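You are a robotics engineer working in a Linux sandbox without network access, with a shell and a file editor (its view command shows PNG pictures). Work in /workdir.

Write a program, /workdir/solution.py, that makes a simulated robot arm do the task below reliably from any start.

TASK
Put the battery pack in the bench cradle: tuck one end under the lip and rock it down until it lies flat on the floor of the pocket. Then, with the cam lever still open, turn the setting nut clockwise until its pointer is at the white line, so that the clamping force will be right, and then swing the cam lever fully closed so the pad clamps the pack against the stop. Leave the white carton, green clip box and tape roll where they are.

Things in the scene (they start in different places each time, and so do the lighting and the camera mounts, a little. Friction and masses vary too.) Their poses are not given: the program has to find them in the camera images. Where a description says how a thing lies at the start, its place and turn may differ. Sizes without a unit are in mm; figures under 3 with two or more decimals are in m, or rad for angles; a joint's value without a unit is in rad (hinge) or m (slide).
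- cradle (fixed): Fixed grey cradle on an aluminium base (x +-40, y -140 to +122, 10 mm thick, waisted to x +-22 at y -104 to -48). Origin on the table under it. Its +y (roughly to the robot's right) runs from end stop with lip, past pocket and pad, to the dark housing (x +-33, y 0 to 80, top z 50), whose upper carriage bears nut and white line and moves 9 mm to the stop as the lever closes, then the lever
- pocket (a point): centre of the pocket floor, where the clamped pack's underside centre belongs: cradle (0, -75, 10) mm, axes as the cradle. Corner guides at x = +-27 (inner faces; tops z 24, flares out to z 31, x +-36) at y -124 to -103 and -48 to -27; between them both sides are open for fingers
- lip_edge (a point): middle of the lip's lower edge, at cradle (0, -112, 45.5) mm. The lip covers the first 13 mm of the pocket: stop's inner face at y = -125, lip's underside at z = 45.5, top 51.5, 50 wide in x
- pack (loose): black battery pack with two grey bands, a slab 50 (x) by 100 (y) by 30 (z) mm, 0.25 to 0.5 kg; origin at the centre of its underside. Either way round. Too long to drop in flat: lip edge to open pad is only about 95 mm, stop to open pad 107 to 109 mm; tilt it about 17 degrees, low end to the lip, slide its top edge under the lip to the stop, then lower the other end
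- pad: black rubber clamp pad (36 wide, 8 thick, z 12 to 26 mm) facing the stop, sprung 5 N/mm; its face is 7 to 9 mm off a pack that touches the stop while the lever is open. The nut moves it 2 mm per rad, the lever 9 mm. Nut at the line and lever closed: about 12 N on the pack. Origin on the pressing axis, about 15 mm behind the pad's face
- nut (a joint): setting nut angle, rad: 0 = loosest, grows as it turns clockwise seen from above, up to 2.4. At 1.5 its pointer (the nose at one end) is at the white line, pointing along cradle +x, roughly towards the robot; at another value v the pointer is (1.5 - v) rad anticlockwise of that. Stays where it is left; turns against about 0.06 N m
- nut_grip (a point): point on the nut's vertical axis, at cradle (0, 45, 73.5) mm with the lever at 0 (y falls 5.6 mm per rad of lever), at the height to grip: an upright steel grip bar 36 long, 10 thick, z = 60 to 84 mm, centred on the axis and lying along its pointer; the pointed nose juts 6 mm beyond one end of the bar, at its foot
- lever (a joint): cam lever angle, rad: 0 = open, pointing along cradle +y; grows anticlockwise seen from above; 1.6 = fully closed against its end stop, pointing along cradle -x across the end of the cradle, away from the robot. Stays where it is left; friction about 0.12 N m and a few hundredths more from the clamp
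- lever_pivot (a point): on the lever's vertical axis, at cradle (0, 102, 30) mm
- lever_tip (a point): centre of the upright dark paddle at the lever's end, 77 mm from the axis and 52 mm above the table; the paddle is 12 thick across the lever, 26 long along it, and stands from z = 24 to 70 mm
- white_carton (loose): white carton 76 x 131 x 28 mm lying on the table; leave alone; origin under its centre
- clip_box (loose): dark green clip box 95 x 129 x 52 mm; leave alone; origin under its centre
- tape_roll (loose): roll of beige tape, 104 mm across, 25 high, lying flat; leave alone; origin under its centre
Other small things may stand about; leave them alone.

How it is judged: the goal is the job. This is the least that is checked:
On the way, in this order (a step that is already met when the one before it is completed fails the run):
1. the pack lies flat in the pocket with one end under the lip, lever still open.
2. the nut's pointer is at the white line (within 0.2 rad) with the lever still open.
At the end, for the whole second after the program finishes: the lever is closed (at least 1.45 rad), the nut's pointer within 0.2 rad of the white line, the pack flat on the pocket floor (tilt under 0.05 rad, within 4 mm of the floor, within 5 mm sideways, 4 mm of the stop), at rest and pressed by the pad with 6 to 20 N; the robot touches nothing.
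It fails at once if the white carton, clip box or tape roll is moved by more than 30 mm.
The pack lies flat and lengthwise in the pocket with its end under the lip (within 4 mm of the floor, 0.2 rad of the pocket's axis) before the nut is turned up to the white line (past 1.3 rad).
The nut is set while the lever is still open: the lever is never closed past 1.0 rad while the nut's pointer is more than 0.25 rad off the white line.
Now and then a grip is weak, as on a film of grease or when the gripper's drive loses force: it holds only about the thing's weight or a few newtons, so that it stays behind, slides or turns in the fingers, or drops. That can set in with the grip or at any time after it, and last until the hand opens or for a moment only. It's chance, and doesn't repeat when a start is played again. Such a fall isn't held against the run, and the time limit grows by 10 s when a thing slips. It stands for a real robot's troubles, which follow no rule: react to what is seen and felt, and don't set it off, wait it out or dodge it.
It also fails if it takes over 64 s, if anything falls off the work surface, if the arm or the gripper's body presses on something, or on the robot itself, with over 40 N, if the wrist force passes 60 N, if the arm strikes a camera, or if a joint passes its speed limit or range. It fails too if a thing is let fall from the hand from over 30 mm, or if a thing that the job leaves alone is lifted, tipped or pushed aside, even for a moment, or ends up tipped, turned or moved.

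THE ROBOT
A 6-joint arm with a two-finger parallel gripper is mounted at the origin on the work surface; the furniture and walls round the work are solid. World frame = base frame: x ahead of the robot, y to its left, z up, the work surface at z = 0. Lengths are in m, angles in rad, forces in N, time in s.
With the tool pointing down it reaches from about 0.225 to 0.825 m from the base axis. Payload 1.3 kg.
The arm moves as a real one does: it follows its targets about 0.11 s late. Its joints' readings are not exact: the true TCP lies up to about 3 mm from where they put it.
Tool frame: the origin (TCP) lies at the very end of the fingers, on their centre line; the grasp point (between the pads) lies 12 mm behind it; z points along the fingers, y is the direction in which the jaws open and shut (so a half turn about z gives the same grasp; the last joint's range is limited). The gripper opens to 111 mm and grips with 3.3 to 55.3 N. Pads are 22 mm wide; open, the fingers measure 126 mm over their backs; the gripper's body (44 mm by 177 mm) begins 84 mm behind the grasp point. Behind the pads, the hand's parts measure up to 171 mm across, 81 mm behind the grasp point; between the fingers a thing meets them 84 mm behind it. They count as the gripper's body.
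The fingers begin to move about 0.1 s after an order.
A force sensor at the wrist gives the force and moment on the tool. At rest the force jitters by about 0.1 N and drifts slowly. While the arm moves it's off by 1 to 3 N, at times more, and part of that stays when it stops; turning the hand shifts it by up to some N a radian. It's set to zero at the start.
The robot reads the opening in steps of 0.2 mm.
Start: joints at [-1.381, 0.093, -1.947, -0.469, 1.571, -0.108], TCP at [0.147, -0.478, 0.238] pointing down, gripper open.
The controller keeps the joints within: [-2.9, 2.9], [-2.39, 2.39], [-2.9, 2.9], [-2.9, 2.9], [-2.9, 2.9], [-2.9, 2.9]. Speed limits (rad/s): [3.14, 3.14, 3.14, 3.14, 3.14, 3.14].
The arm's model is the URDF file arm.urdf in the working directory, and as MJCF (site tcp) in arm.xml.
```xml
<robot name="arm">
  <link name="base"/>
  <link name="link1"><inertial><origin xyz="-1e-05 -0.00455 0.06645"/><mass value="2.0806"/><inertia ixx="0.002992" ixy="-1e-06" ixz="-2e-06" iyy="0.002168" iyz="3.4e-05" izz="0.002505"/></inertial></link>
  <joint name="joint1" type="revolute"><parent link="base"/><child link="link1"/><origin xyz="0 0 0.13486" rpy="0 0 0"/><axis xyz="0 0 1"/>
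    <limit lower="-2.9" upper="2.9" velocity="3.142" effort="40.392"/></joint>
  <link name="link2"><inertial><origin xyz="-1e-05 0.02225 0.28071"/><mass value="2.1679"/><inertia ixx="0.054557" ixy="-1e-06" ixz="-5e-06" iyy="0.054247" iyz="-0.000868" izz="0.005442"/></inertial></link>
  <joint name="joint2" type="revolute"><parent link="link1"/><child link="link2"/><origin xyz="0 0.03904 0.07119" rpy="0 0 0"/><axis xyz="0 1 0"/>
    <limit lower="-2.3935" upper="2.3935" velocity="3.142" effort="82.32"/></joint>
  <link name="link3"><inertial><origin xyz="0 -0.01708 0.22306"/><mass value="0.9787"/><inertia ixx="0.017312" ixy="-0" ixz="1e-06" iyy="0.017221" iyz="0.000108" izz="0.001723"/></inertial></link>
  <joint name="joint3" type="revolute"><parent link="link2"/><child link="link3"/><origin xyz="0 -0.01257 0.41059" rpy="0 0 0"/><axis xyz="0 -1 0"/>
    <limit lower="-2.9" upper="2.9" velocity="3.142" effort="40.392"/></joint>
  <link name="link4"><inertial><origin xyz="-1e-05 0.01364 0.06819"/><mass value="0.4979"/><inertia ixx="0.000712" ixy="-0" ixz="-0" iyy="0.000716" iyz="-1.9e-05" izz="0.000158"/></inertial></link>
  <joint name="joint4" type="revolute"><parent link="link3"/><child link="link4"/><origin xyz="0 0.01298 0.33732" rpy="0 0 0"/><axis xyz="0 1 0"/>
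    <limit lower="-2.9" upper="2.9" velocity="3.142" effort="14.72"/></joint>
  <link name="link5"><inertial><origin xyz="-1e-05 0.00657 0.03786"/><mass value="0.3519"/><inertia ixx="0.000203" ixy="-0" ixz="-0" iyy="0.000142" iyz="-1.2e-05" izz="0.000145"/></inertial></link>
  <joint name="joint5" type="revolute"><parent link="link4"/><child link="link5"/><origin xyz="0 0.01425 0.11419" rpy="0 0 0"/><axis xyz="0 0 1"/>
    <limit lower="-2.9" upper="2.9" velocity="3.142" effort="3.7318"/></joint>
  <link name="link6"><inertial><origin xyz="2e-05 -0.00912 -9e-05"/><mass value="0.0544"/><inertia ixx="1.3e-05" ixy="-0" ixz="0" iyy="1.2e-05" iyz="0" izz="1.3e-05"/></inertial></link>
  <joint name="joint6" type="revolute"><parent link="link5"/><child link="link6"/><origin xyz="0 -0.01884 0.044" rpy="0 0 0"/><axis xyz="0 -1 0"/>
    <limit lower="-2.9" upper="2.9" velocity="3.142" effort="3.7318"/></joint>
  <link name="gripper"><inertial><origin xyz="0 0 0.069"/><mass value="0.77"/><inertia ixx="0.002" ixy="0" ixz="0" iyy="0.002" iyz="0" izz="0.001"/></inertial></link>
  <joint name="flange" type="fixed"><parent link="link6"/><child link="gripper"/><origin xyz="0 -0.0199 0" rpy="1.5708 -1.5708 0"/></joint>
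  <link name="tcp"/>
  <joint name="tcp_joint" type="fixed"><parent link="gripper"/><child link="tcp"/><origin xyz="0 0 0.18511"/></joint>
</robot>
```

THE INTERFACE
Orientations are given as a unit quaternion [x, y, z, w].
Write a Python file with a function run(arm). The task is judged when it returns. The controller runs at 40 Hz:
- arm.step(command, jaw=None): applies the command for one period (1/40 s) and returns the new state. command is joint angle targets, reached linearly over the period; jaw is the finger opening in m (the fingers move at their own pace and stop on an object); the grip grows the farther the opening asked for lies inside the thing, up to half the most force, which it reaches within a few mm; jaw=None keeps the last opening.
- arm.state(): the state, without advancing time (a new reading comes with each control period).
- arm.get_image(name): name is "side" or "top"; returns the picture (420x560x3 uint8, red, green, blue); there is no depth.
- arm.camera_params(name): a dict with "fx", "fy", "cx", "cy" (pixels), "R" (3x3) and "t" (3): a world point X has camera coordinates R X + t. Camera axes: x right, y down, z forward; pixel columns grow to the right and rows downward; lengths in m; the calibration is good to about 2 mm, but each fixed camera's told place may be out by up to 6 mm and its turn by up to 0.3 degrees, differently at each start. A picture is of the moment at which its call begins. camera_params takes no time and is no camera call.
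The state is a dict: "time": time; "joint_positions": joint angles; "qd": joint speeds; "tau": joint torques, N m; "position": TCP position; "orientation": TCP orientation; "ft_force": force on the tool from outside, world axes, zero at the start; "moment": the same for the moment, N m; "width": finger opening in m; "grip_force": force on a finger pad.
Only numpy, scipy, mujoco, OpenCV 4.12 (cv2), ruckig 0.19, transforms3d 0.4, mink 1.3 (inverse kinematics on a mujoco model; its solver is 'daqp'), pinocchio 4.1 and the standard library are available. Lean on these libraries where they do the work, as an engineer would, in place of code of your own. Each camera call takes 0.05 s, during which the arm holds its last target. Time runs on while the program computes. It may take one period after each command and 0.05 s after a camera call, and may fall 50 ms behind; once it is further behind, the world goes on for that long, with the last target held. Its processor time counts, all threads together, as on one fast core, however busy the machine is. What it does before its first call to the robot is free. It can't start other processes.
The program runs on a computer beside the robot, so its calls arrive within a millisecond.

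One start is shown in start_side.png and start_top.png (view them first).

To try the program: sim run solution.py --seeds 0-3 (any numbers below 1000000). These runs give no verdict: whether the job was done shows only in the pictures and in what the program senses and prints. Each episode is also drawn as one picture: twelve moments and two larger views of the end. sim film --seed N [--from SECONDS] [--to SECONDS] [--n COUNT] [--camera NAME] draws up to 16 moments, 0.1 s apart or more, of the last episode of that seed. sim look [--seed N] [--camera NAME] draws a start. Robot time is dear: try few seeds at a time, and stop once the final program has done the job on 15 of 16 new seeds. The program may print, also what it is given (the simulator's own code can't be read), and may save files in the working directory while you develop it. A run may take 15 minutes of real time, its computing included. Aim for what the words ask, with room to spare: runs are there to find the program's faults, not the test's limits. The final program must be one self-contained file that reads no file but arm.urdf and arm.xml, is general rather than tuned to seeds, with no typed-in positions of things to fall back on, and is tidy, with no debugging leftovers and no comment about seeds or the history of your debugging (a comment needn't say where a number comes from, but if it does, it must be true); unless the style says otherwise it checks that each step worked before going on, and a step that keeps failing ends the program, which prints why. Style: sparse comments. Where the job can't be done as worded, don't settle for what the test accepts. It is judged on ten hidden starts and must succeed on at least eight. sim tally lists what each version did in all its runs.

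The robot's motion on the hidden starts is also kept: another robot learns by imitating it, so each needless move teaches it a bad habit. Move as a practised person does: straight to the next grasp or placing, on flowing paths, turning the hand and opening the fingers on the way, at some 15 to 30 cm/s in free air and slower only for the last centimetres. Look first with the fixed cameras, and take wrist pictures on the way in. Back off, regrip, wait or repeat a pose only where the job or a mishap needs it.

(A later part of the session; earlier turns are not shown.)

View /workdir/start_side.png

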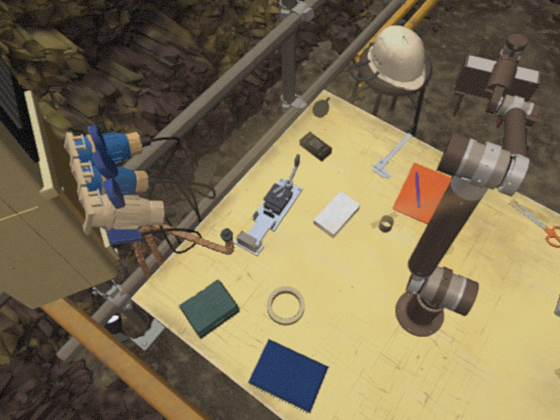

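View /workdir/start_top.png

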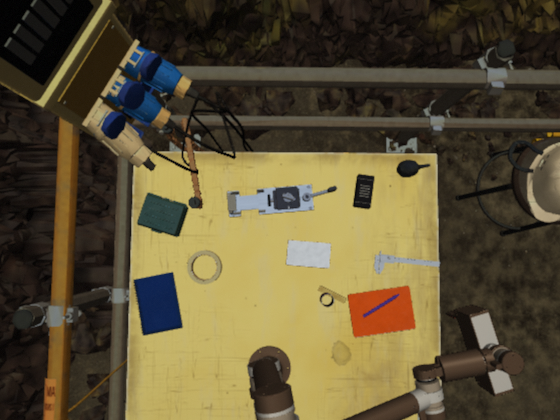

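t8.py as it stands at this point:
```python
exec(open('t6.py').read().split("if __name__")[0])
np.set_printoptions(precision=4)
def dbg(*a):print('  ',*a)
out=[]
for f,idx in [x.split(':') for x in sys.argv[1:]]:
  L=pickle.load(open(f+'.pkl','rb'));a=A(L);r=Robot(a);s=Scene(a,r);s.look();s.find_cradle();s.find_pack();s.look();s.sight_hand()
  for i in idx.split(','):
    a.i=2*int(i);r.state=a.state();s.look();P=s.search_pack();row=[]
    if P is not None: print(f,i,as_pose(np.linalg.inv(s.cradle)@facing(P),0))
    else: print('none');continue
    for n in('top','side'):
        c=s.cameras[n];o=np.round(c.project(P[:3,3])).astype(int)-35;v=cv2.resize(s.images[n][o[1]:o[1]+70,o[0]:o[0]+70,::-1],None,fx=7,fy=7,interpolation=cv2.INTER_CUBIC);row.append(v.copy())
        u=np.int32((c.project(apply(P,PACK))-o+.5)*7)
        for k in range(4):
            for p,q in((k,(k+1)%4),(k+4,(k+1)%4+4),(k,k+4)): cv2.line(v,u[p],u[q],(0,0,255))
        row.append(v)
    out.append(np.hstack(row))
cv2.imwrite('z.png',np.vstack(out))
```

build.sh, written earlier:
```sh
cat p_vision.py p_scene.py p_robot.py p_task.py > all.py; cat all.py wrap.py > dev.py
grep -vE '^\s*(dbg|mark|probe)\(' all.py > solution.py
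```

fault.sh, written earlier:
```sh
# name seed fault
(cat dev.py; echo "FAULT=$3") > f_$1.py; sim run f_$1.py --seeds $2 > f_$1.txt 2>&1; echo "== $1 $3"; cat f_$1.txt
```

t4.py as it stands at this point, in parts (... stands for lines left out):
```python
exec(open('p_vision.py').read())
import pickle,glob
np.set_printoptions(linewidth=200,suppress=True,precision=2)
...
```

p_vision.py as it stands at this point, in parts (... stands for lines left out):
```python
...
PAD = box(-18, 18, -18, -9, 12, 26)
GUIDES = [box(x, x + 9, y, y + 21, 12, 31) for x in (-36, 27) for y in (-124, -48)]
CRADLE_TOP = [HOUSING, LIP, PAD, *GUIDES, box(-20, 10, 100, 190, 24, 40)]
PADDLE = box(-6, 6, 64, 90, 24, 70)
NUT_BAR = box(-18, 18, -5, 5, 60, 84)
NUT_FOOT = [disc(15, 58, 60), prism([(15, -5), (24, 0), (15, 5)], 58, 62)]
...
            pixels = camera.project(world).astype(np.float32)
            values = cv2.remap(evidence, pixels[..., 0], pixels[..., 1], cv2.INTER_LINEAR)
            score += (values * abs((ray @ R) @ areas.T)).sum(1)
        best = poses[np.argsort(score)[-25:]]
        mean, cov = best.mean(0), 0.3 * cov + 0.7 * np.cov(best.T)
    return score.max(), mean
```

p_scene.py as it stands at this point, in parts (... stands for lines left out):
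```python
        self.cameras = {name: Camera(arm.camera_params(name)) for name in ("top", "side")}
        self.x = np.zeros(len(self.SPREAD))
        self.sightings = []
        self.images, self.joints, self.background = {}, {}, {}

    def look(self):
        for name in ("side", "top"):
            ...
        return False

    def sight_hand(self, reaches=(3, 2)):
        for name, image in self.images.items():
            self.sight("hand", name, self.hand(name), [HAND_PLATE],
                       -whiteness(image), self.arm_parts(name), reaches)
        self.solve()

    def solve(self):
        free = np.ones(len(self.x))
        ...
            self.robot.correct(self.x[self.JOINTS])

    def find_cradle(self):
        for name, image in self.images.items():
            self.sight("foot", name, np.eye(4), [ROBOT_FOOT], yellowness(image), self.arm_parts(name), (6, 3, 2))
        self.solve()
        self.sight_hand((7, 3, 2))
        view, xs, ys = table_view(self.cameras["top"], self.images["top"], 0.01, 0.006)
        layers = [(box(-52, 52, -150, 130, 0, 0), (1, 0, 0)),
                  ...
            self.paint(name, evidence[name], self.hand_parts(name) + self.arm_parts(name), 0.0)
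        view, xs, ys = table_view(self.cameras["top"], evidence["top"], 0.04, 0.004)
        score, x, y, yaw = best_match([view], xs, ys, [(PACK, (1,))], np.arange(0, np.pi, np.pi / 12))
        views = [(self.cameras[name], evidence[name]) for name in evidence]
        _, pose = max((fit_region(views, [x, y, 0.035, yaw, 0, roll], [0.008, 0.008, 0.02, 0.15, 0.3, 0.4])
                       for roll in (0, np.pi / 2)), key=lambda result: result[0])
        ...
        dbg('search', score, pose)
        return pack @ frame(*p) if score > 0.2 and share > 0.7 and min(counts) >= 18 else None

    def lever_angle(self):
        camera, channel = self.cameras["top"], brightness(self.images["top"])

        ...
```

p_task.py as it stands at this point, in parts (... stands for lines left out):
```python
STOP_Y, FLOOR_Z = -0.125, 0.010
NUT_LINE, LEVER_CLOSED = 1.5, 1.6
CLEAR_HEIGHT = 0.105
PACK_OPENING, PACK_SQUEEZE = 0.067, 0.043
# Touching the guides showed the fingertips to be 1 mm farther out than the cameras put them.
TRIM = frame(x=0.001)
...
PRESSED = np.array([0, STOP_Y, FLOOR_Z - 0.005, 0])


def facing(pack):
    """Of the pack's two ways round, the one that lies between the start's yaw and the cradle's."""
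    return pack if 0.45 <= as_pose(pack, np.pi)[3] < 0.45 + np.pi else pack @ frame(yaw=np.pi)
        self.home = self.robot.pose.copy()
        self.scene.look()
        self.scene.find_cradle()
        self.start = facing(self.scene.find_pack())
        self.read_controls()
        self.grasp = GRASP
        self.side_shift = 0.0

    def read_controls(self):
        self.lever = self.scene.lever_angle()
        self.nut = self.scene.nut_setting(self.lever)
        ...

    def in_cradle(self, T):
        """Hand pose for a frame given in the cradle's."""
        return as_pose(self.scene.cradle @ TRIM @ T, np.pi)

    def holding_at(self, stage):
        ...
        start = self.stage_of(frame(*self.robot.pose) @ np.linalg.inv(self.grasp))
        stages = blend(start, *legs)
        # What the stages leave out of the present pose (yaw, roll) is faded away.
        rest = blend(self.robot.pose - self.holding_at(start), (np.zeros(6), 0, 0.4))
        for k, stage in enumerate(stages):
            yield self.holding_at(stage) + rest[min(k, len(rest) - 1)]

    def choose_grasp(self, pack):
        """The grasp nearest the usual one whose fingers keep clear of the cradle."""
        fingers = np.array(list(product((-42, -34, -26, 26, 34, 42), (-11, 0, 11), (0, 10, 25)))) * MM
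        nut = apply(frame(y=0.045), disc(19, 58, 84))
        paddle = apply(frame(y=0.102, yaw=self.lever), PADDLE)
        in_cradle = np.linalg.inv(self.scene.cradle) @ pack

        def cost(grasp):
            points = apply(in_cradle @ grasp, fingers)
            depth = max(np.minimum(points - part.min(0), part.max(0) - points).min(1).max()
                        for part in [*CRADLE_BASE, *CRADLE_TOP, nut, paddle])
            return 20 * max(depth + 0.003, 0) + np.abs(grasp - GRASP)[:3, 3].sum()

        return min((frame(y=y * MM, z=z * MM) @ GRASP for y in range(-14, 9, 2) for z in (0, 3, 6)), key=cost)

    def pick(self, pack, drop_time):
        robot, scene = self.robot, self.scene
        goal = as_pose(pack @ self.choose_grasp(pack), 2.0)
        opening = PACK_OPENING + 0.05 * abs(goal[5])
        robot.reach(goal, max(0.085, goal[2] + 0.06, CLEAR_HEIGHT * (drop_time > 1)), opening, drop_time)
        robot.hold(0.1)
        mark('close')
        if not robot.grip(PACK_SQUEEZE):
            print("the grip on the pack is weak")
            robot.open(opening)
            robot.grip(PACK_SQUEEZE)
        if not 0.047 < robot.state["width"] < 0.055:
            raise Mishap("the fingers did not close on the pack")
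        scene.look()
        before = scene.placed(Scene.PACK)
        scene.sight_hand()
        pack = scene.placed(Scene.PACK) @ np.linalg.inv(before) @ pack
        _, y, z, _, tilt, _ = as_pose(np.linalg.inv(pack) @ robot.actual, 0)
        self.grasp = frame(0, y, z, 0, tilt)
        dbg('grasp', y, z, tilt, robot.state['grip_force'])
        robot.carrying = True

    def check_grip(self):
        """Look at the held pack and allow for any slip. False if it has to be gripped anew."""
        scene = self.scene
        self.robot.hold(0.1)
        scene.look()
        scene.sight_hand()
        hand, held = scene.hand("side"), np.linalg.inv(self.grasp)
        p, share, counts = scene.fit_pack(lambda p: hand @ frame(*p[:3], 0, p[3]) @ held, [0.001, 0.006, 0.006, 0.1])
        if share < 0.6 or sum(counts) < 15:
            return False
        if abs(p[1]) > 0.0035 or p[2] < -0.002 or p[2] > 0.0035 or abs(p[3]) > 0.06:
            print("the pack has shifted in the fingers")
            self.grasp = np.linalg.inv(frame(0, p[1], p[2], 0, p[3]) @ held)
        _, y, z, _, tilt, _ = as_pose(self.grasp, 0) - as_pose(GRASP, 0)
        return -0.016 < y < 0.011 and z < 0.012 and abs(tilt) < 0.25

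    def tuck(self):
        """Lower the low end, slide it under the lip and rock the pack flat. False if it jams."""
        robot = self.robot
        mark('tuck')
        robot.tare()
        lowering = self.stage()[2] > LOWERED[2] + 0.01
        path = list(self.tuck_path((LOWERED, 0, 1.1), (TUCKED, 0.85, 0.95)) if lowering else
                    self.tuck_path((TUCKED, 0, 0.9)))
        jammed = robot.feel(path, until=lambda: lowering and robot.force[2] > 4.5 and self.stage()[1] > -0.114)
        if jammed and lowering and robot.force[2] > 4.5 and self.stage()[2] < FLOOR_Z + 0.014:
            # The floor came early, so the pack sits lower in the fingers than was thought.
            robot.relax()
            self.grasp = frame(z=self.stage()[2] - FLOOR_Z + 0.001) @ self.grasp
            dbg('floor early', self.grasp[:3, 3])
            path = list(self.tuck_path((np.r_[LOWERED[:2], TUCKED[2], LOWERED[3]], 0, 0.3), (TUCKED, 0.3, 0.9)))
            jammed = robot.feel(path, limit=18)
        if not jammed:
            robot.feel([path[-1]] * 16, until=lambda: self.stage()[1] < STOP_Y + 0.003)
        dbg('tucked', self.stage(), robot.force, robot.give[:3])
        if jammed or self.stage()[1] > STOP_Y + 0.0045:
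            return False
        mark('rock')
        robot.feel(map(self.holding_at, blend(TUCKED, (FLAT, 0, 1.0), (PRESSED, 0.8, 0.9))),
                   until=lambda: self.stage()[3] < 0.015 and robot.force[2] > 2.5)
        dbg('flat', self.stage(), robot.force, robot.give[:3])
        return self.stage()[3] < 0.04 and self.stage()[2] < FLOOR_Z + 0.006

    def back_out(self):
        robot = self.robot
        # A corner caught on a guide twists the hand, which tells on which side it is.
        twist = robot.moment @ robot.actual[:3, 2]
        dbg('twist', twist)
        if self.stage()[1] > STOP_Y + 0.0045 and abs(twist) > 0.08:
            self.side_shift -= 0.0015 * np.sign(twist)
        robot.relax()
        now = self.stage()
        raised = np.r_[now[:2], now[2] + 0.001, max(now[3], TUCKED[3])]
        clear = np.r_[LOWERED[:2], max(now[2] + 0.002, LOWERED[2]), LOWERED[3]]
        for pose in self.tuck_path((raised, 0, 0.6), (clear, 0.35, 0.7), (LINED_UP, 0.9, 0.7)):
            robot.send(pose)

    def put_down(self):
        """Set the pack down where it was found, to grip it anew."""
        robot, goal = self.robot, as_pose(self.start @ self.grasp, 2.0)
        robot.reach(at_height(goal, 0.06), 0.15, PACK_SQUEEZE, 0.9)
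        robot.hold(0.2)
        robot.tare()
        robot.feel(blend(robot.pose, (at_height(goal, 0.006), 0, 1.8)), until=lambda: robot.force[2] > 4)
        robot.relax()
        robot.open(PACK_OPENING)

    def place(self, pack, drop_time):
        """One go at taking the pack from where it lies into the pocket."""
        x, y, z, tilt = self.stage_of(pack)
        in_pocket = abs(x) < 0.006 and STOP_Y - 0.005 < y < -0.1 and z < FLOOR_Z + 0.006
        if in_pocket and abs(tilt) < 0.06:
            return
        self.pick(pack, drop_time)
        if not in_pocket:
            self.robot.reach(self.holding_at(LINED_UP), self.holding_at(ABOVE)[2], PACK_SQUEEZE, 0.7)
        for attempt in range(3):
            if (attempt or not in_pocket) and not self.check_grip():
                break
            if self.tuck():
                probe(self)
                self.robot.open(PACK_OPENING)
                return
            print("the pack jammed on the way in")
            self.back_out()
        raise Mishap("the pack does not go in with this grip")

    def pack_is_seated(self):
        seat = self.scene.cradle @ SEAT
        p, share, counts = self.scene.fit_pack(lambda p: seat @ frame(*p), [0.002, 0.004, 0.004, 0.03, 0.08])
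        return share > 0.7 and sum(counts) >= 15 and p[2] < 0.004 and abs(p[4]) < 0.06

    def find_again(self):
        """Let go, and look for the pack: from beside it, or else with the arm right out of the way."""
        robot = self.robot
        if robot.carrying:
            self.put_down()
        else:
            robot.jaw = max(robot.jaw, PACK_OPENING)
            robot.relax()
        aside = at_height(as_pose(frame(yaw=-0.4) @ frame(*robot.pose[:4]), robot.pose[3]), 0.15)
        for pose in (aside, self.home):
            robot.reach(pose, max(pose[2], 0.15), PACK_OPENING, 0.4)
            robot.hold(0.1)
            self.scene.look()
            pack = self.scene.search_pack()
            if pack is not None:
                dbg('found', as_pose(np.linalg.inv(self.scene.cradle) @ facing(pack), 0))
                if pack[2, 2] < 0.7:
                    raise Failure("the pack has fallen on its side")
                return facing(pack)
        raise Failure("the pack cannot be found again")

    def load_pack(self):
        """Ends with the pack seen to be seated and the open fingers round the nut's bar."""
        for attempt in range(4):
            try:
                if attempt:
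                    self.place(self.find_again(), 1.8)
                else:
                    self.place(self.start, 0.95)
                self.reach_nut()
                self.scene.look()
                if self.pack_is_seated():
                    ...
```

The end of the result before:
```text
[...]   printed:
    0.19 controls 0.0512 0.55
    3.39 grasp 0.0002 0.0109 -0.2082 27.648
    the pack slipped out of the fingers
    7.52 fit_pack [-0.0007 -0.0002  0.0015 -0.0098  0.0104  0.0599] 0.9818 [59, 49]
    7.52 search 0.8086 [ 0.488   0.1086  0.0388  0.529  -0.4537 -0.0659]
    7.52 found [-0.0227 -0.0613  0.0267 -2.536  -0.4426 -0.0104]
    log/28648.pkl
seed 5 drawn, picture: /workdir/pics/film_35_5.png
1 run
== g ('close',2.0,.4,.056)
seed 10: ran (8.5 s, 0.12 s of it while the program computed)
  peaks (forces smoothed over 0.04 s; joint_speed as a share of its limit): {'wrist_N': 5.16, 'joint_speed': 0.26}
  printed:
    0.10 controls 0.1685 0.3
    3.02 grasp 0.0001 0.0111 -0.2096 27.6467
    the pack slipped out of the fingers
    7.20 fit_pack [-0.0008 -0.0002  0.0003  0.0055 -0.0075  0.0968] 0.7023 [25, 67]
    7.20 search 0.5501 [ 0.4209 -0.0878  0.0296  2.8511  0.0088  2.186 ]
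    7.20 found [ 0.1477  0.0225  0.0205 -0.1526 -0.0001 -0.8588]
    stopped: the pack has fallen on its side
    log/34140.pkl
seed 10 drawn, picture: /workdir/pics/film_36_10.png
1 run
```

```bash
cd /workdir; cp log/28648.pkl f.pkl; cp log/34140.pkl g.pkl; cp log/31498.pkl c.pkl; python t8.py f:2 g:2 c:3; python show.py 31498 10 21; cp z.png y.png; python t8.py f:2 g:2 >/dev/null
```

View /workdir/z.png

View /workdir/y.png

View /workdir/pics/film_35_5.png

```text
   fit_pack [-0.0007 -0.0002  0.0015 -0.0098  0.0104  0.0599] 0.9818181818181818 [59, 49]
   search 0.8086444735527039 [ 0.488   0.1086  0.0388  0.529  -0.4537 -0.0659]
f 2 [-0.0227 -0.0613  0.0267 -2.536  -0.4426 -0.0104]
   fit_pack [-0.0008 -0.0002  0.0003  0.0055 -0.0075  0.0968] 0.7022900763358778 [25, 67]
   search 0.5500748753547668 [ 0.4209 -0.0878  0.0296  2.8511  0.0088  2.186 ]
g 2 [ 0.1477  0.0225  0.0205 -0.1526 -0.0001 -0.8588]
   fit_pack [ 0.0004  0.0003  0.0013  0.0101 -0.0069  0.0176] 0.8961038961038961 [27, 42]
   search 0.8347841501235962 [ 0.5814  0.0029  0.0309 -0.0747 -0.2134 -0.2391]
c 3 [-0.005  -0.05    0.018   0.04    0.2226  0.2197]
```

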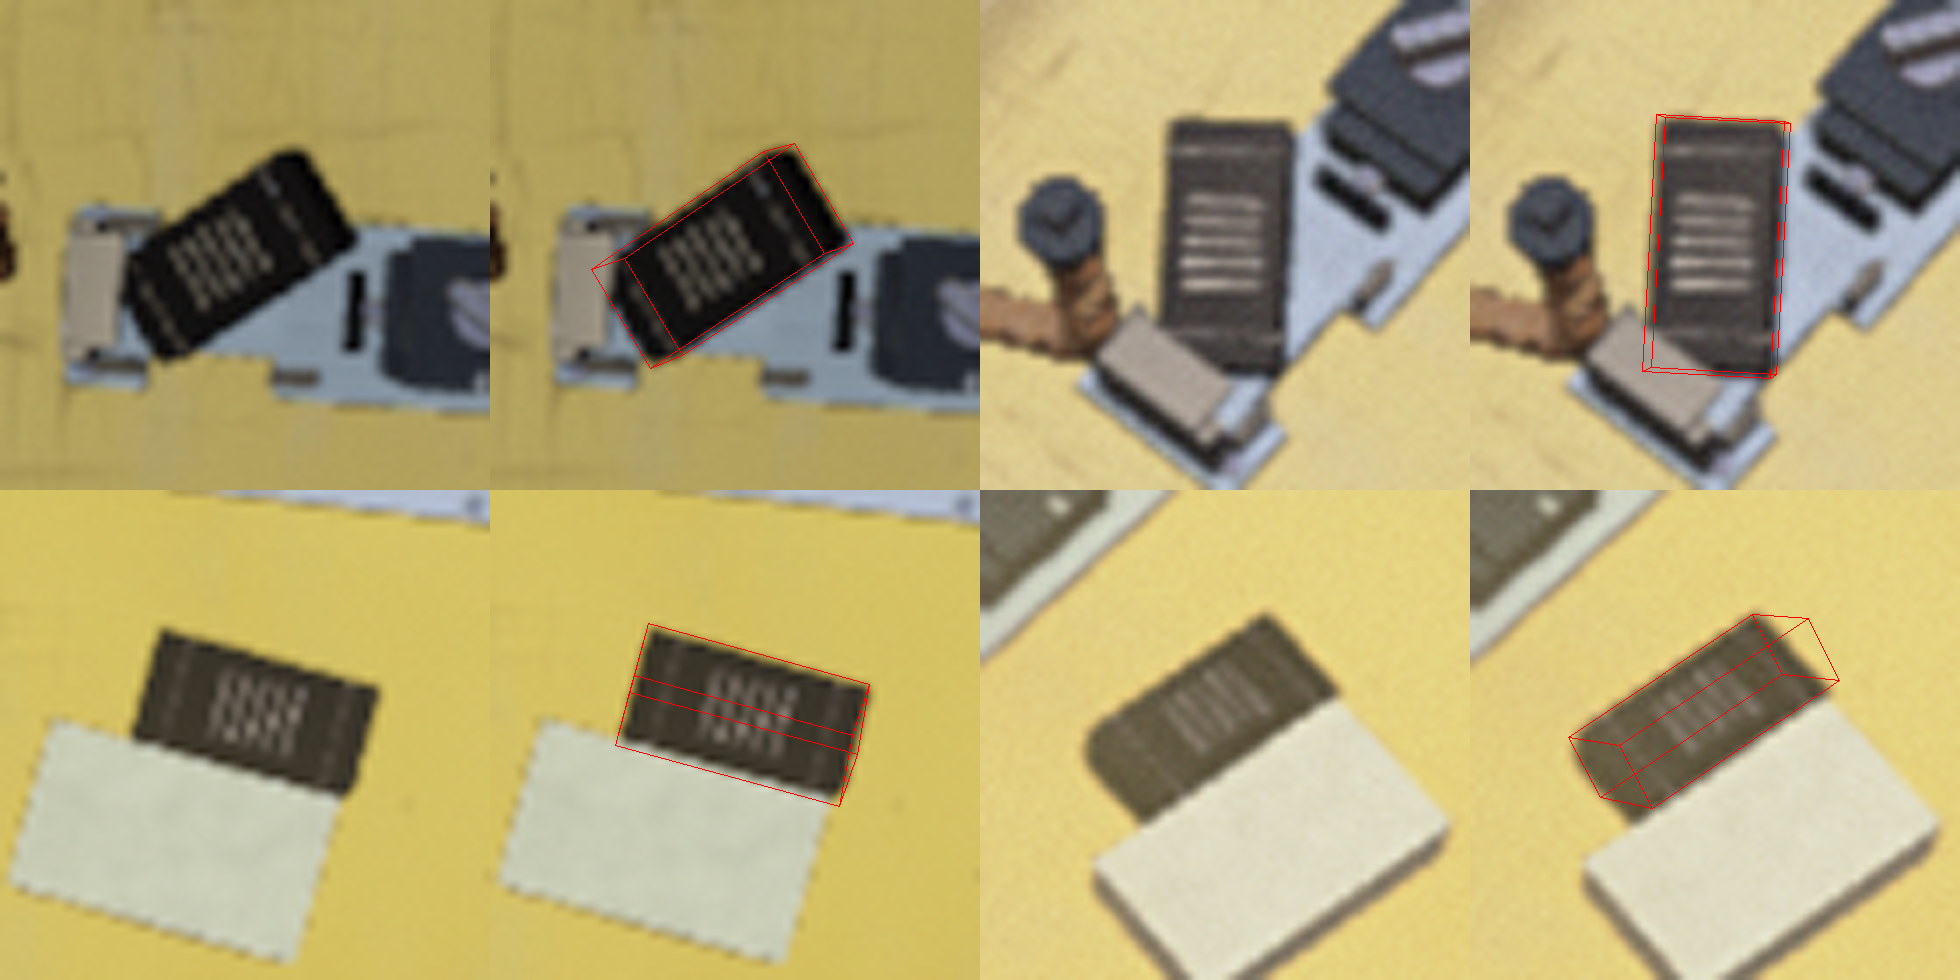

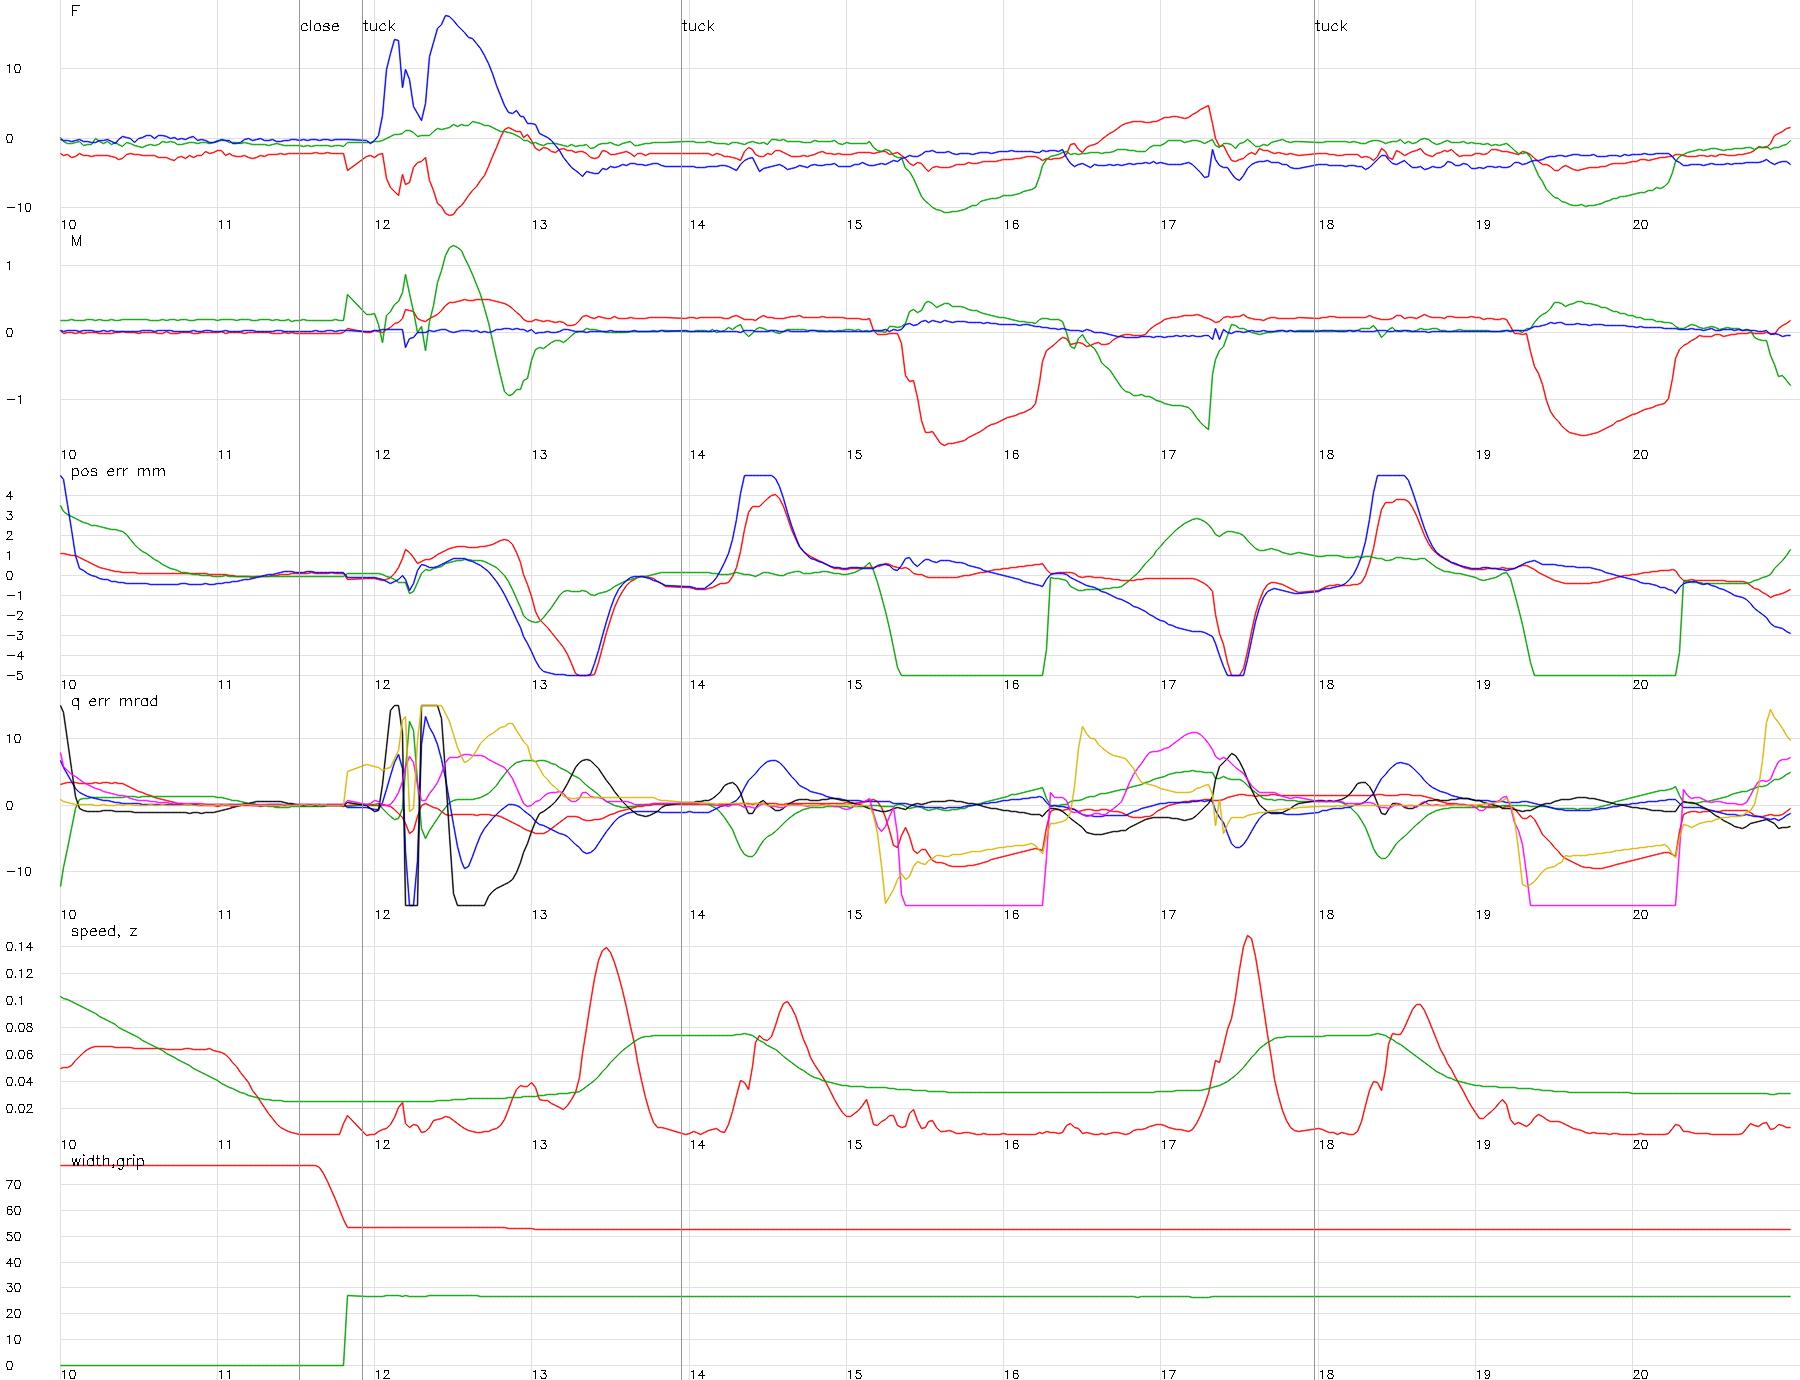

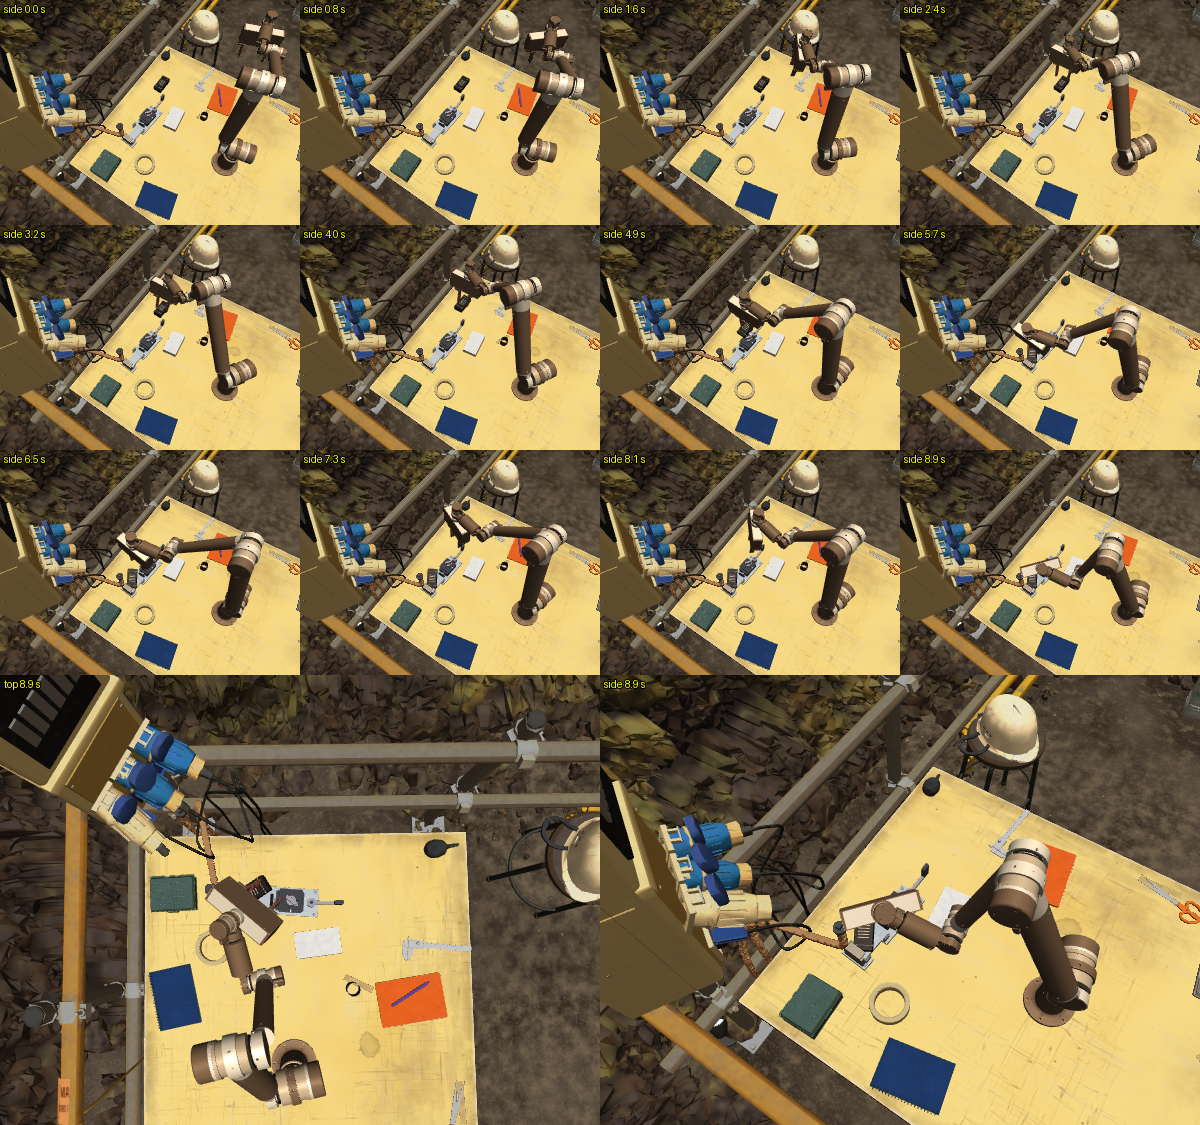

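```bash
cd /workdir; python - <<'E'
s=open('p_vision.py').read()
s=s.replace('''        best = poses[np.argsort''','''        # Roll shows only faintly in a silhouette, so level poses are favoured.
        score -= 0.1 * abs(score * np.sin(2 * poses[:, 5]))
        best = poses[np.argsort''')
open('p_vision.py','w').write(s)

s=open('p_scene.py').read()
a=s.index("        views = [(self.cameras[name], evidence[name])");b=s.index("    def lever_angle")
s=s[:a]+'''        if score < 0.2:
            return None
        pack = frame(x, y, 0, yaw)
        p, share, counts = self.fit_pack(lambda p: pack @ frame(*p), [0.01, 0.01, 1e-6, 0.2])
        if share < 0.8:
            views = [(self.cameras[name], evidence[name]) for name in evidence]
            _, pose = max((fit_region(views, [x, y, 0.035, yaw, 0, roll], [0.008, 0.008, 0.02, 0.15, 0.3, 0.4])
                           for roll in (0, np.pi / 2)), key=lambda result: result[0])
            centre = frame(*pose)
            pack = centre @ frame(roll=np.pi * (centre[2, 2] < 0)) @ frame(z=-0.015)
            p, share, counts = self.fit_pack(lambda p: pack @ frame(*p), [0.002] * 3 + [0.05] * 2)
        return pack @ frame(*p) if share > 0.7 and min(counts) >= 18 else None

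    def on_clutter(self, points):
        """Share of these places at which the first picture showed something that is to be left alone."""
        pixels = self.cameras["top"].project(np.c_[points[:, :2], np.full(len(points), 0.025)])
        return map_coordinates(self.clutter, [pixels[:, 1], pixels[:, 0]], order=1).mean()

'''+s[b:]
s=s.replace('''        for name, image in self.images.items():
            self.background[name] = shade(image)
            self.paint(name, self.background[name], [apply(self.placed(self.PACK), 1.2 * PACK)], 1.0)
        return self.placed(self.PACK)
''','''        pack = self.placed(self.PACK)
        for name, image in self.images.items():
            self.background[name] = shade(image)
            self.paint(name, self.background[name], [apply(pack, 1.2 * PACK)], 1.0)
        self.clutter = (yellowness(self.images["top"]) < 40).astype(np.float32)
        self.paint("top", self.clutter, [apply(pack, 1.2 * PACK), apply(self.cradle, CRADLE_SPACE)], 0.0)
        return pack
''').replace("self.images, self.joints, self.background = {}, {}, {}","self.images, self.joints, self.background = {}, {}, {}\n        self.clutter = None")
open('p_scene.py','w').write(s)
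s=open('p_vision.py').read().replace("PADDLE = box","CRADLE_SPACE = box(-46, 46, -146, 200, 0, 70)\nPADDLE = box",1);open('p_vision.py','w').write(s)

s=open('p_task.py').read()
a=s.index("def facing(");b=s.index("class Job")
s=s[:a]+'''def facing(T, lowest_yaw):
    """T, or T turned half round: the one whose yaw is within half a turn above lowest_yaw."""
    return T if (as_pose(T, 0)[3] - lowest_yaw) % (2 * np.pi) < np.pi else T @ frame(yaw=np.pi)


def hand_pose(T):
    """Pose with the yaw unwound to suit the last joint's range."""
    return as_pose(T, 2.2)


'''+s[b:]
s=s.replace("facing(self.scene.find_pack())","facing(self.scene.find_pack(), 0.45)")
s=s.replace("return as_pose(self.scene.cradle @ TRIM @ T, np.pi)","return hand_pose(self.scene.cradle @ TRIM @ T)")
s=s.replace('''(np.zeros(6), 0, 0.4))
        for k, stage in enumerate(stages):
            yield self.holding_at(stage) + rest[min(k, len(rest) - 1)]''','''(np.zeros(6), 0, (len(stages) - 0.5) * DT))
        return [self.holding_at(stage) + extra for stage, extra in zip(stages, rest)]''')
s=s.replace('''        path = list(self.tuck_path((LOWERED, 0, 1.1), (TUCKED, 0.85, 0.95)) if lowering else
                    self.tuck_path((TUCKED, 0, 0.9)))
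''','''        path = self.tuck_path((LOWERED, 0, 1.1), (TUCKED, 0.85, 0.95))
''').replace("        lowering = self.stage()[2] > LOWERED[2] + 0.01\n","").replace("lambda: lowering and ","lambda: ").replace("jammed and lowering and ","jammed and ")
s=s.replace("path = list(self.tuck_path((np.r_[LOWERED[:2], TUCKED[2], LOWERED[3]], 0, 0.3), (TUCKED, 0.3, 0.9)))","path = self.tuck_path((np.r_[LOWERED[:2], TUCKED[2], LOWERED[3]], 0, 0.3), (TUCKED, 0.3, 0.9))")
a=s.index("    def choose_grasp");b=s.index("    def check_grip")
s=s[:a]+'''    def choose_grasp(self, pack):
        """A grasp, and the width gripped, for a pack that lies anyhow.

        The hand stays nearly upright and the fingers keep clear of the cradle and of other
        things; if there is no room at the pack's sides, it is taken by its ends.
        """
        obstacles = [*CRADLE_BASE, *CRADLE_TOP, apply(frame(y=0.045), disc(19, 58, 84)),
                     apply(frame(y=0.102, yaw=self.lever), PADDLE)]
        tilt = as_pose(pack, 0)[4]
        lean = np.clip(tilt + as_pose(GRASP, 0)[4], -0.21, 0.1) - tilt
        by_ends = np.linalg.inv(pack) @ facing(pack @ frame(yaw=np.pi / 2), 0.45)
        options = [(frame(0, y * MM, z * MM, 0, lean), 0.05) for y in range(-14, 9, 2) for z in (11, 14, 17)]
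        options += [(frame(x * MM, 0, 0.011) @ by_ends, 0.1) for x in (-8, 0, 8)]

        def cost(option):
            grasp, width = option
            across = [side * (width / 2 + out) for side in (-1, 1) for out in (0.003, 0.01, 0.017)]
            fingers = apply(pack @ grasp, np.array(list(product(across, (-0.011, 0, 0.011), (0, 0.01, 0.025)))))
            points = apply(np.linalg.inv(self.scene.cradle), fingers)
            depth = max(np.minimum(points - part.min(0), part.max(0) - points).min(1).max() for part in obstacles)
            return (20 * max(depth + 0.003, 0) + 2 * self.scene.on_clutter(fingers)
                    + np.abs(grasp - GRASP)[:3, 3].sum() + 2 * width)

        return min(options, key=cost)

    def pick(self, pack, grasp, width, clear_height, drop_time):
        robot, scene, goal = self.robot, self.scene, hand_pose(pack @ grasp)
        opening = min(width + FINGER_ROOM + 0.05 * abs(goal[5]), 0.111)
        robot.reach(goal, clear_height, opening, drop_time)
        robot.hold(0.1)
        mark('close')
        if not robot.grip(width - SQUEEZE):
            print("the grip on the pack is weak")
            robot.open(opening)
            robot.grip(width - SQUEEZE)
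        if not -0.003 < robot.state["width"] - width < 0.008:
            robot.open(opening)
            raise Mishap("the fingers did not close on the pack")
        scene.look()
        before = scene.placed(Scene.PACK)
        scene.sight_hand()
        pack = scene.placed(Scene.PACK) @ np.linalg.inv(before) @ pack
        # Closing has centred the pack and squared it to the jaws.
        _, y, z, _, tilt, _ = as_pose(np.linalg.inv(pack @ grasp) @ robot.actual, 0)
        self.grasp = grasp @ frame(0, y, z, 0, tilt)
        dbg('grasp', as_pose(self.grasp, 0), robot.state['grip_force'], robot.state['width'])
        robot.carrying = True

    def grip_is_usable(self):
        _, y, z, _, tilt, _ = as_pose(self.grasp, 0) - as_pose(GRASP, 0)
        return self.robot.state["width"] < 0.0515 and -0.016 < y < 0.011 and z < 0.012 and -0.25 < tilt < 0.13

'''+s[b:]
s=s.replace('''        _, y, z, _, tilt, _ = as_pose(self.grasp, 0) - as_pose(GRASP, 0)
        return -0.016 < y < 0.011 and z < 0.012 and abs(tilt) < 0.25
''','''        return self.grip_is_usable()
''')
s=s.replace("PACK_OPENING, PACK_SQUEEZE = 0.067, 0.043","FINGER_ROOM, SQUEEZE = 0.017, 0.007\nPACK_OPENING = 0.05 + FINGER_ROOM")
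a=s.index("    def put_down");b=s.index("    def pack_is_seated")
s=s[:a]+'''    def put_down(self):
        """Set the pack down where it was found, to grip it anew."""
        robot = self.robot
        goal = hand_pose(facing(self.start @ self.grasp, 0.45))
        robot.reach(at_height(goal, 0.055), 0.15, robot.jaw, 0.9)
        robot.hold(0.15)
        robot.tare()
        robot.feel(blend(robot.pose, (at_height(goal, 0.005), 0, 1.6)), until=lambda: robot.force[2] > 4)
        robot.relax()
        robot.open(min(robot.state["width"] + FINGER_ROOM, 0.111))

    def carry(self):
        self.robot.reach(self.holding_at(LINED_UP), self.holding_at(ABOVE)[2], self.robot.jaw, 0.7)

    def insert(self):
        for _ in range(3):
            if not self.check_grip():
                break
            if self.tuck():
                probe(self)
                self.robot.open(PACK_OPENING)
                return
            print("the pack jammed on the way in")
            self.back_out()
        raise Mishap("the pack does not go in with this grip")

    def recover(self):
        """Find the pack after a mishap and take it from there into the pocket."""
        pack = self.find_again()
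        x, y, z, tilt = self.stage_of(pack)
        in_pocket = abs(x) < 0.008 and STOP_Y - 0.005 < y < -0.1 and z < FLOOR_Z + 0.008
        if in_pocket and abs(tilt) < 0.06:
            return
        self.pick(pack, *self.choose_grasp(pack), 0.14, 2.0)
        if in_pocket and self.robot.state["width"] < 0.06:
            self.back_out()
        elif self.grip_is_usable():
            self.carry()
        if not self.grip_is_usable():
            raise Mishap("the pack has to be set down and gripped anew")
        self.insert()

'''+s[b:]
s=s.replace('''                    self.place(self.find_again(), 1.8)
                else:
                    self.place(self.start, 0.95)
''','''                    self.recover()
                else:
                    self.pick(self.start, GRASP, 0.05, 0.085, 0.95)
                    self.carry()
                    self.insert()
''').replace('''nut's bar."""
        for attempt in range(4)''','''nut's bar."""
        for attempt in range(5)''')
s=s.replace("facing(pack), 0))","facing(pack, 1.0), 0))").replace("return facing(pack)","return facing(pack, as_pose(pack, 0)[1] / 0.5 + 0.95)")
s=s.replace("return facing(pack, as_pose(pack, 0)[1] / 0.5 + 0.95)","return facing(pack, np.arctan2(pack[1, 3], pack[0, 3]) + 1.0)")
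s=s.replace("robot.reach(pose, max(pose[2], 0.15), PACK_OPENING, 0.4)","robot.reach(pose, max(pose[2], 0.15), robot.jaw, 0.4)")
s=s.replace("raised = np.r_[now[:2], now[2] + 0.001, max(now[3], TUCKED[3])]","raised = np.r_[now[:2], now[2] + 0.002, max(now[3], TUCKED[3])]")
s=s.replace("clear = np.r_[LOWERED[:2], max(now[2] + 0.002, LOWERED[2]), LOWERED[3]]","clear = np.r_[now[0], LOWERED[1], max(now[2] + 0.003, LOWERED[2]), LOWERED[3]]")
s=s.replace('''        # A corner caught on a guide twists the hand, which tells on which side it is.
        twist = robot.moment @ robot.actual[:3, 2]
        dbg('twist', twist)
        if self.stage()[1] > STOP_Y + 0.0045 and abs(twist) > 0.08:
            self.side_shift -= 0.0015 * np.sign(twist)
        robot.relax()
        now''','''        robot.relax()
        now''')
s=s.replace('''        if jammed or self.stage()[1] > STOP_Y + 0.0045:
''','''        if jammed or self.stage()[1] > STOP_Y + 0.0045:
            # A corner caught on a guide twists the hand, which tells on which side it is.
            twist = robot.moment @ robot.actual[:3, 2]
            dbg('twist', twist)
            if abs(twist) > 0.05:
                self.side_shift -= 0.0015 * np.sign(twist)
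''')
s=s.replace("        robot.carrying = True\n","        self.side_shift = 0.0\n        robot.carrying = True\n")
open('p_task.py','w').write(s)
E
sh build.sh; sed -i 's/facing(P)/facing(P,1.)/' t8.py; python t8.py f:2 g:2 c:3 b:2 a:3; sh fault.sh c 7 "('tuck',0.5,.2,.056)"; sh fault.sh f 5 "('close',2.05,.4,.056)"; sh fault.sh g 10 "('close',2.0,.4,.056)"
```

```text
   fit_pack [ 0.0007 -0.0002  0.      0.0469] 0.7657657657657657 [32, 53]
   fit_pack [-0.     -0.0001  0.0015 -0.0097  0.0081] 0.9821428571428571 [60, 50]
f 2 [-0.0225 -0.0615  0.0264  0.6065  0.4297  0.0164]
   fit_pack [ 0.0002  0.0026 -0.     -0.0334] 0.8175182481751825 [43, 69]
g 2 [ 0.136   0.0249 -0.     -0.1544  0.      0.    ]
   fit_pack [ 0.0017  0.0031  0.     -0.0521] 0.7532467532467533 [11, 47]
   fit_pack [-0.0002  0.0003  0.0009  0.0074 -0.0044] 0.975609756097561 [36, 44]
c 3 [-0.0015 -0.0497  0.0162  0.0486  0.1969 -0.0006]
   fit_pack [ 0.0011  0.0017 -0.     -0.0115] 1.0 [65, 54]
b 2 [-0.0711  0.2675 -0.      0.0752  0.      0.    ]
   fit_pack [-0.005  -0.001   0.      0.0571] 1.0 [67, 71]
a 3 [ 0.0938  0.2712  0.     -1.2026  0.      0.    ]
== c ('tuck',0.5,.2,.056)
seed 7: ran (26.69 s, 0.17 s of it while the program computed)
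  peaks (forces smoothed over 0.04 s; joint_speed as a share of its limit): {'wrist_N': 10.42, 'joint_speed': 0.56}
  printed:
    0.17 controls 0.0296 0.35
    3.24 grasp [ 0.     -0.0008  0.0115  0.     -0.2107  0.    ] 27.6364 0.0499
    5.72 fit_pack [-0.0004 -0.0001  0.0008  0.0116] 1.0 [30, 15]
    6.39 tucked [-0.0027 -0.1077  0.033   0.3502] [0.3096 0.1143 4.5468] [-0. -0.  0.]
    6.39 twist -0.0099
    the pack jammed on the way in
    the pack slipped out of the fingers
    8.62 fit_pack [ 0.0018  0.0028  0.     -0.0511] 0.7662 [12, 47]
    8.72 fit_pack [-0.0001  0.0004  0.0009  0.0088 -0.007 ] 0.963 [34, 44]
    8.72 found [-0.0016 -0.0499  0.0155  0.0497  0.1879 -0.0018]
    12.19 grasp [ 0.     -0.0147  0.0112  0.     -0.2117  0.    ] 27.5756 0.0499
    14.02 fit_pack [-0.0003 -0.0023  0.0035 -0.0188] 1.0 [22, 21]
    15.82 tucked [ 0.0013 -0.1227  0.0095  0.2542] [-0.582  -2.5109 -5.3524] [-0.     -0.0003 -0.0005]
    17.09 flat [-0.     -0.1239  0.0072 -0.0016] [-1.0871 -1.8625  2.7811] [-0.001  -0.0029 -0.0028]
    19.07 fit_pack [-0.0003  0.0006 -0.0016 -0.0027 -0.0076] 1.0 [27, 39]
    20.57 turned [-0.0003  0.      0.0002  0.0155  0.0001  0.0012] 0.0099 [-1.35    0.742   3.8713] [-0.0006  0.0004  0.0011]
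    22.49 nut 1.45
    24.34 lever True 0.0007 [-3.3724 -5.2653  0.192 ]
    done: pack seated, nut at the line, lever closed
    log/31498.pkl
seed 7 drawn, picture: /workdir/pics/film_37_7.png
1 run
== f ('close',2.05,.4,.056)
seed 5: ran (24.12 s, 0.07 s of it while the program computed)
  peaks (forces smoothed over 0.04 s; joint_speed as a share of its limit): {'wrist_N': 6.78, 'joint_speed': 0.54}
  printed:
    0.17 controls 0.0512 0.55
    3.37 grasp [ 0.      0.0002  0.0108  0.     -0.2082  0.    ] 27.6484 0.0499
    the pack slipped out of the fingers
    5.77 fit_pack [ 0.002  -0.0025  0.     -0.0105] 1.0 [65, 69]
    5.77 found [-0.0721  0.2677  0.      0.0762  0.      0.    ]
    9.17 grasp [ 0.      0.0004  0.011   0.     -0.2085  0.    ] 27.6487 0.0499
    11.77 fit_pack [-0.0005 -0.001   0.0003 -0.0037] 1.0 [32, 13]
    13.57 tucked [-0.0005 -0.1248  0.0116  0.2489] [-0.5295 -0.764  -0.0607] [0. 0. 0.]
    14.79 flat [-0.0007 -0.1248  0.0096  0.0034] [-1.9417 -2.8128  3.5592] [0. 0. 0.]
    16.72 fit_pack [-0.0011 -0.     -0.0009 -0.0048 -0.0114] 1.0 [29, 37]
    18.09 turned [-0.0005  0.0001  0.      0.0172 -0.      0.0012] 0.0099 [-1.5996  0.7617  3.089 ] [-0.0012  0.      0.0015]
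    20.02 nut 1.5
    21.77 lever True 0.0003 [-2.8199 -5.6362  0.6993]
    done: pack seated, nut at the line, lever closed
    log/28648.pkl
seed 5 drawn, picture: /workdir/pics/film_38_5.png
1 run
== g ('close',2.0,.4,.056)
seed 10: ran (24.89 s, 0.07 s of it while the program computed)
  peaks (forces smoothed over 0.04 s; joint_speed as a share of its limit): {'wrist_N': 6.42, 'joint_speed': 0.57}
  printed:
    0.17 controls 0.1685 0.3
    3.04 grasp [ 0.      0.0001  0.0111  0.     -0.2096  0.    ] 27.6464 0.0499
    the pack slipped out of the fingers
    7.14 fit_pack [ 0.0001 -0.0011 -0.      0.0145] 0.9929 [69, 70]
    7.14 found [ 0.0936 -0.0007 -0.     -0.6301  0.      0.    ]
    10.42 grasp [ 0.      0.0001  0.0109  0.     -0.2092  0.    ] 27.6474 0.0499
    12.27 fit_pack [-0.0002 -0.0006  0.0001  0.0105] 1.0 [29, 14]
    14.07 tucked [-0.0002 -0.1254  0.0118  0.2446] [-0.4011  0.0277 -0.4028] [0. 0. 0.]
    15.32 flat [-0.0007 -0.1254  0.0099  0.0016] [-1.7792 -0.2156  3.2993] [0. 0. 0.]
    17.24 fit_pack [-0.0005 -0.     -0.0014 -0.0006 -0.0082] 1.0 [26, 39]
    18.77 turned [ 0.      0.0001  0.0003  0.0149 -0.0005  0.0005] 0.0099 [-2.4929  0.2095  2.907 ] [-0.0002  0.      0.0002]
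    20.72 nut 1.5
    22.54 lever True 0.0004 [-3.3516 -5.1472  0.1633]
    done: pack seated, nut at the line, lever closed
    log/34140.pkl
seed 10 drawn, picture: /workdir/pics/film_39_10.png
1 run
```

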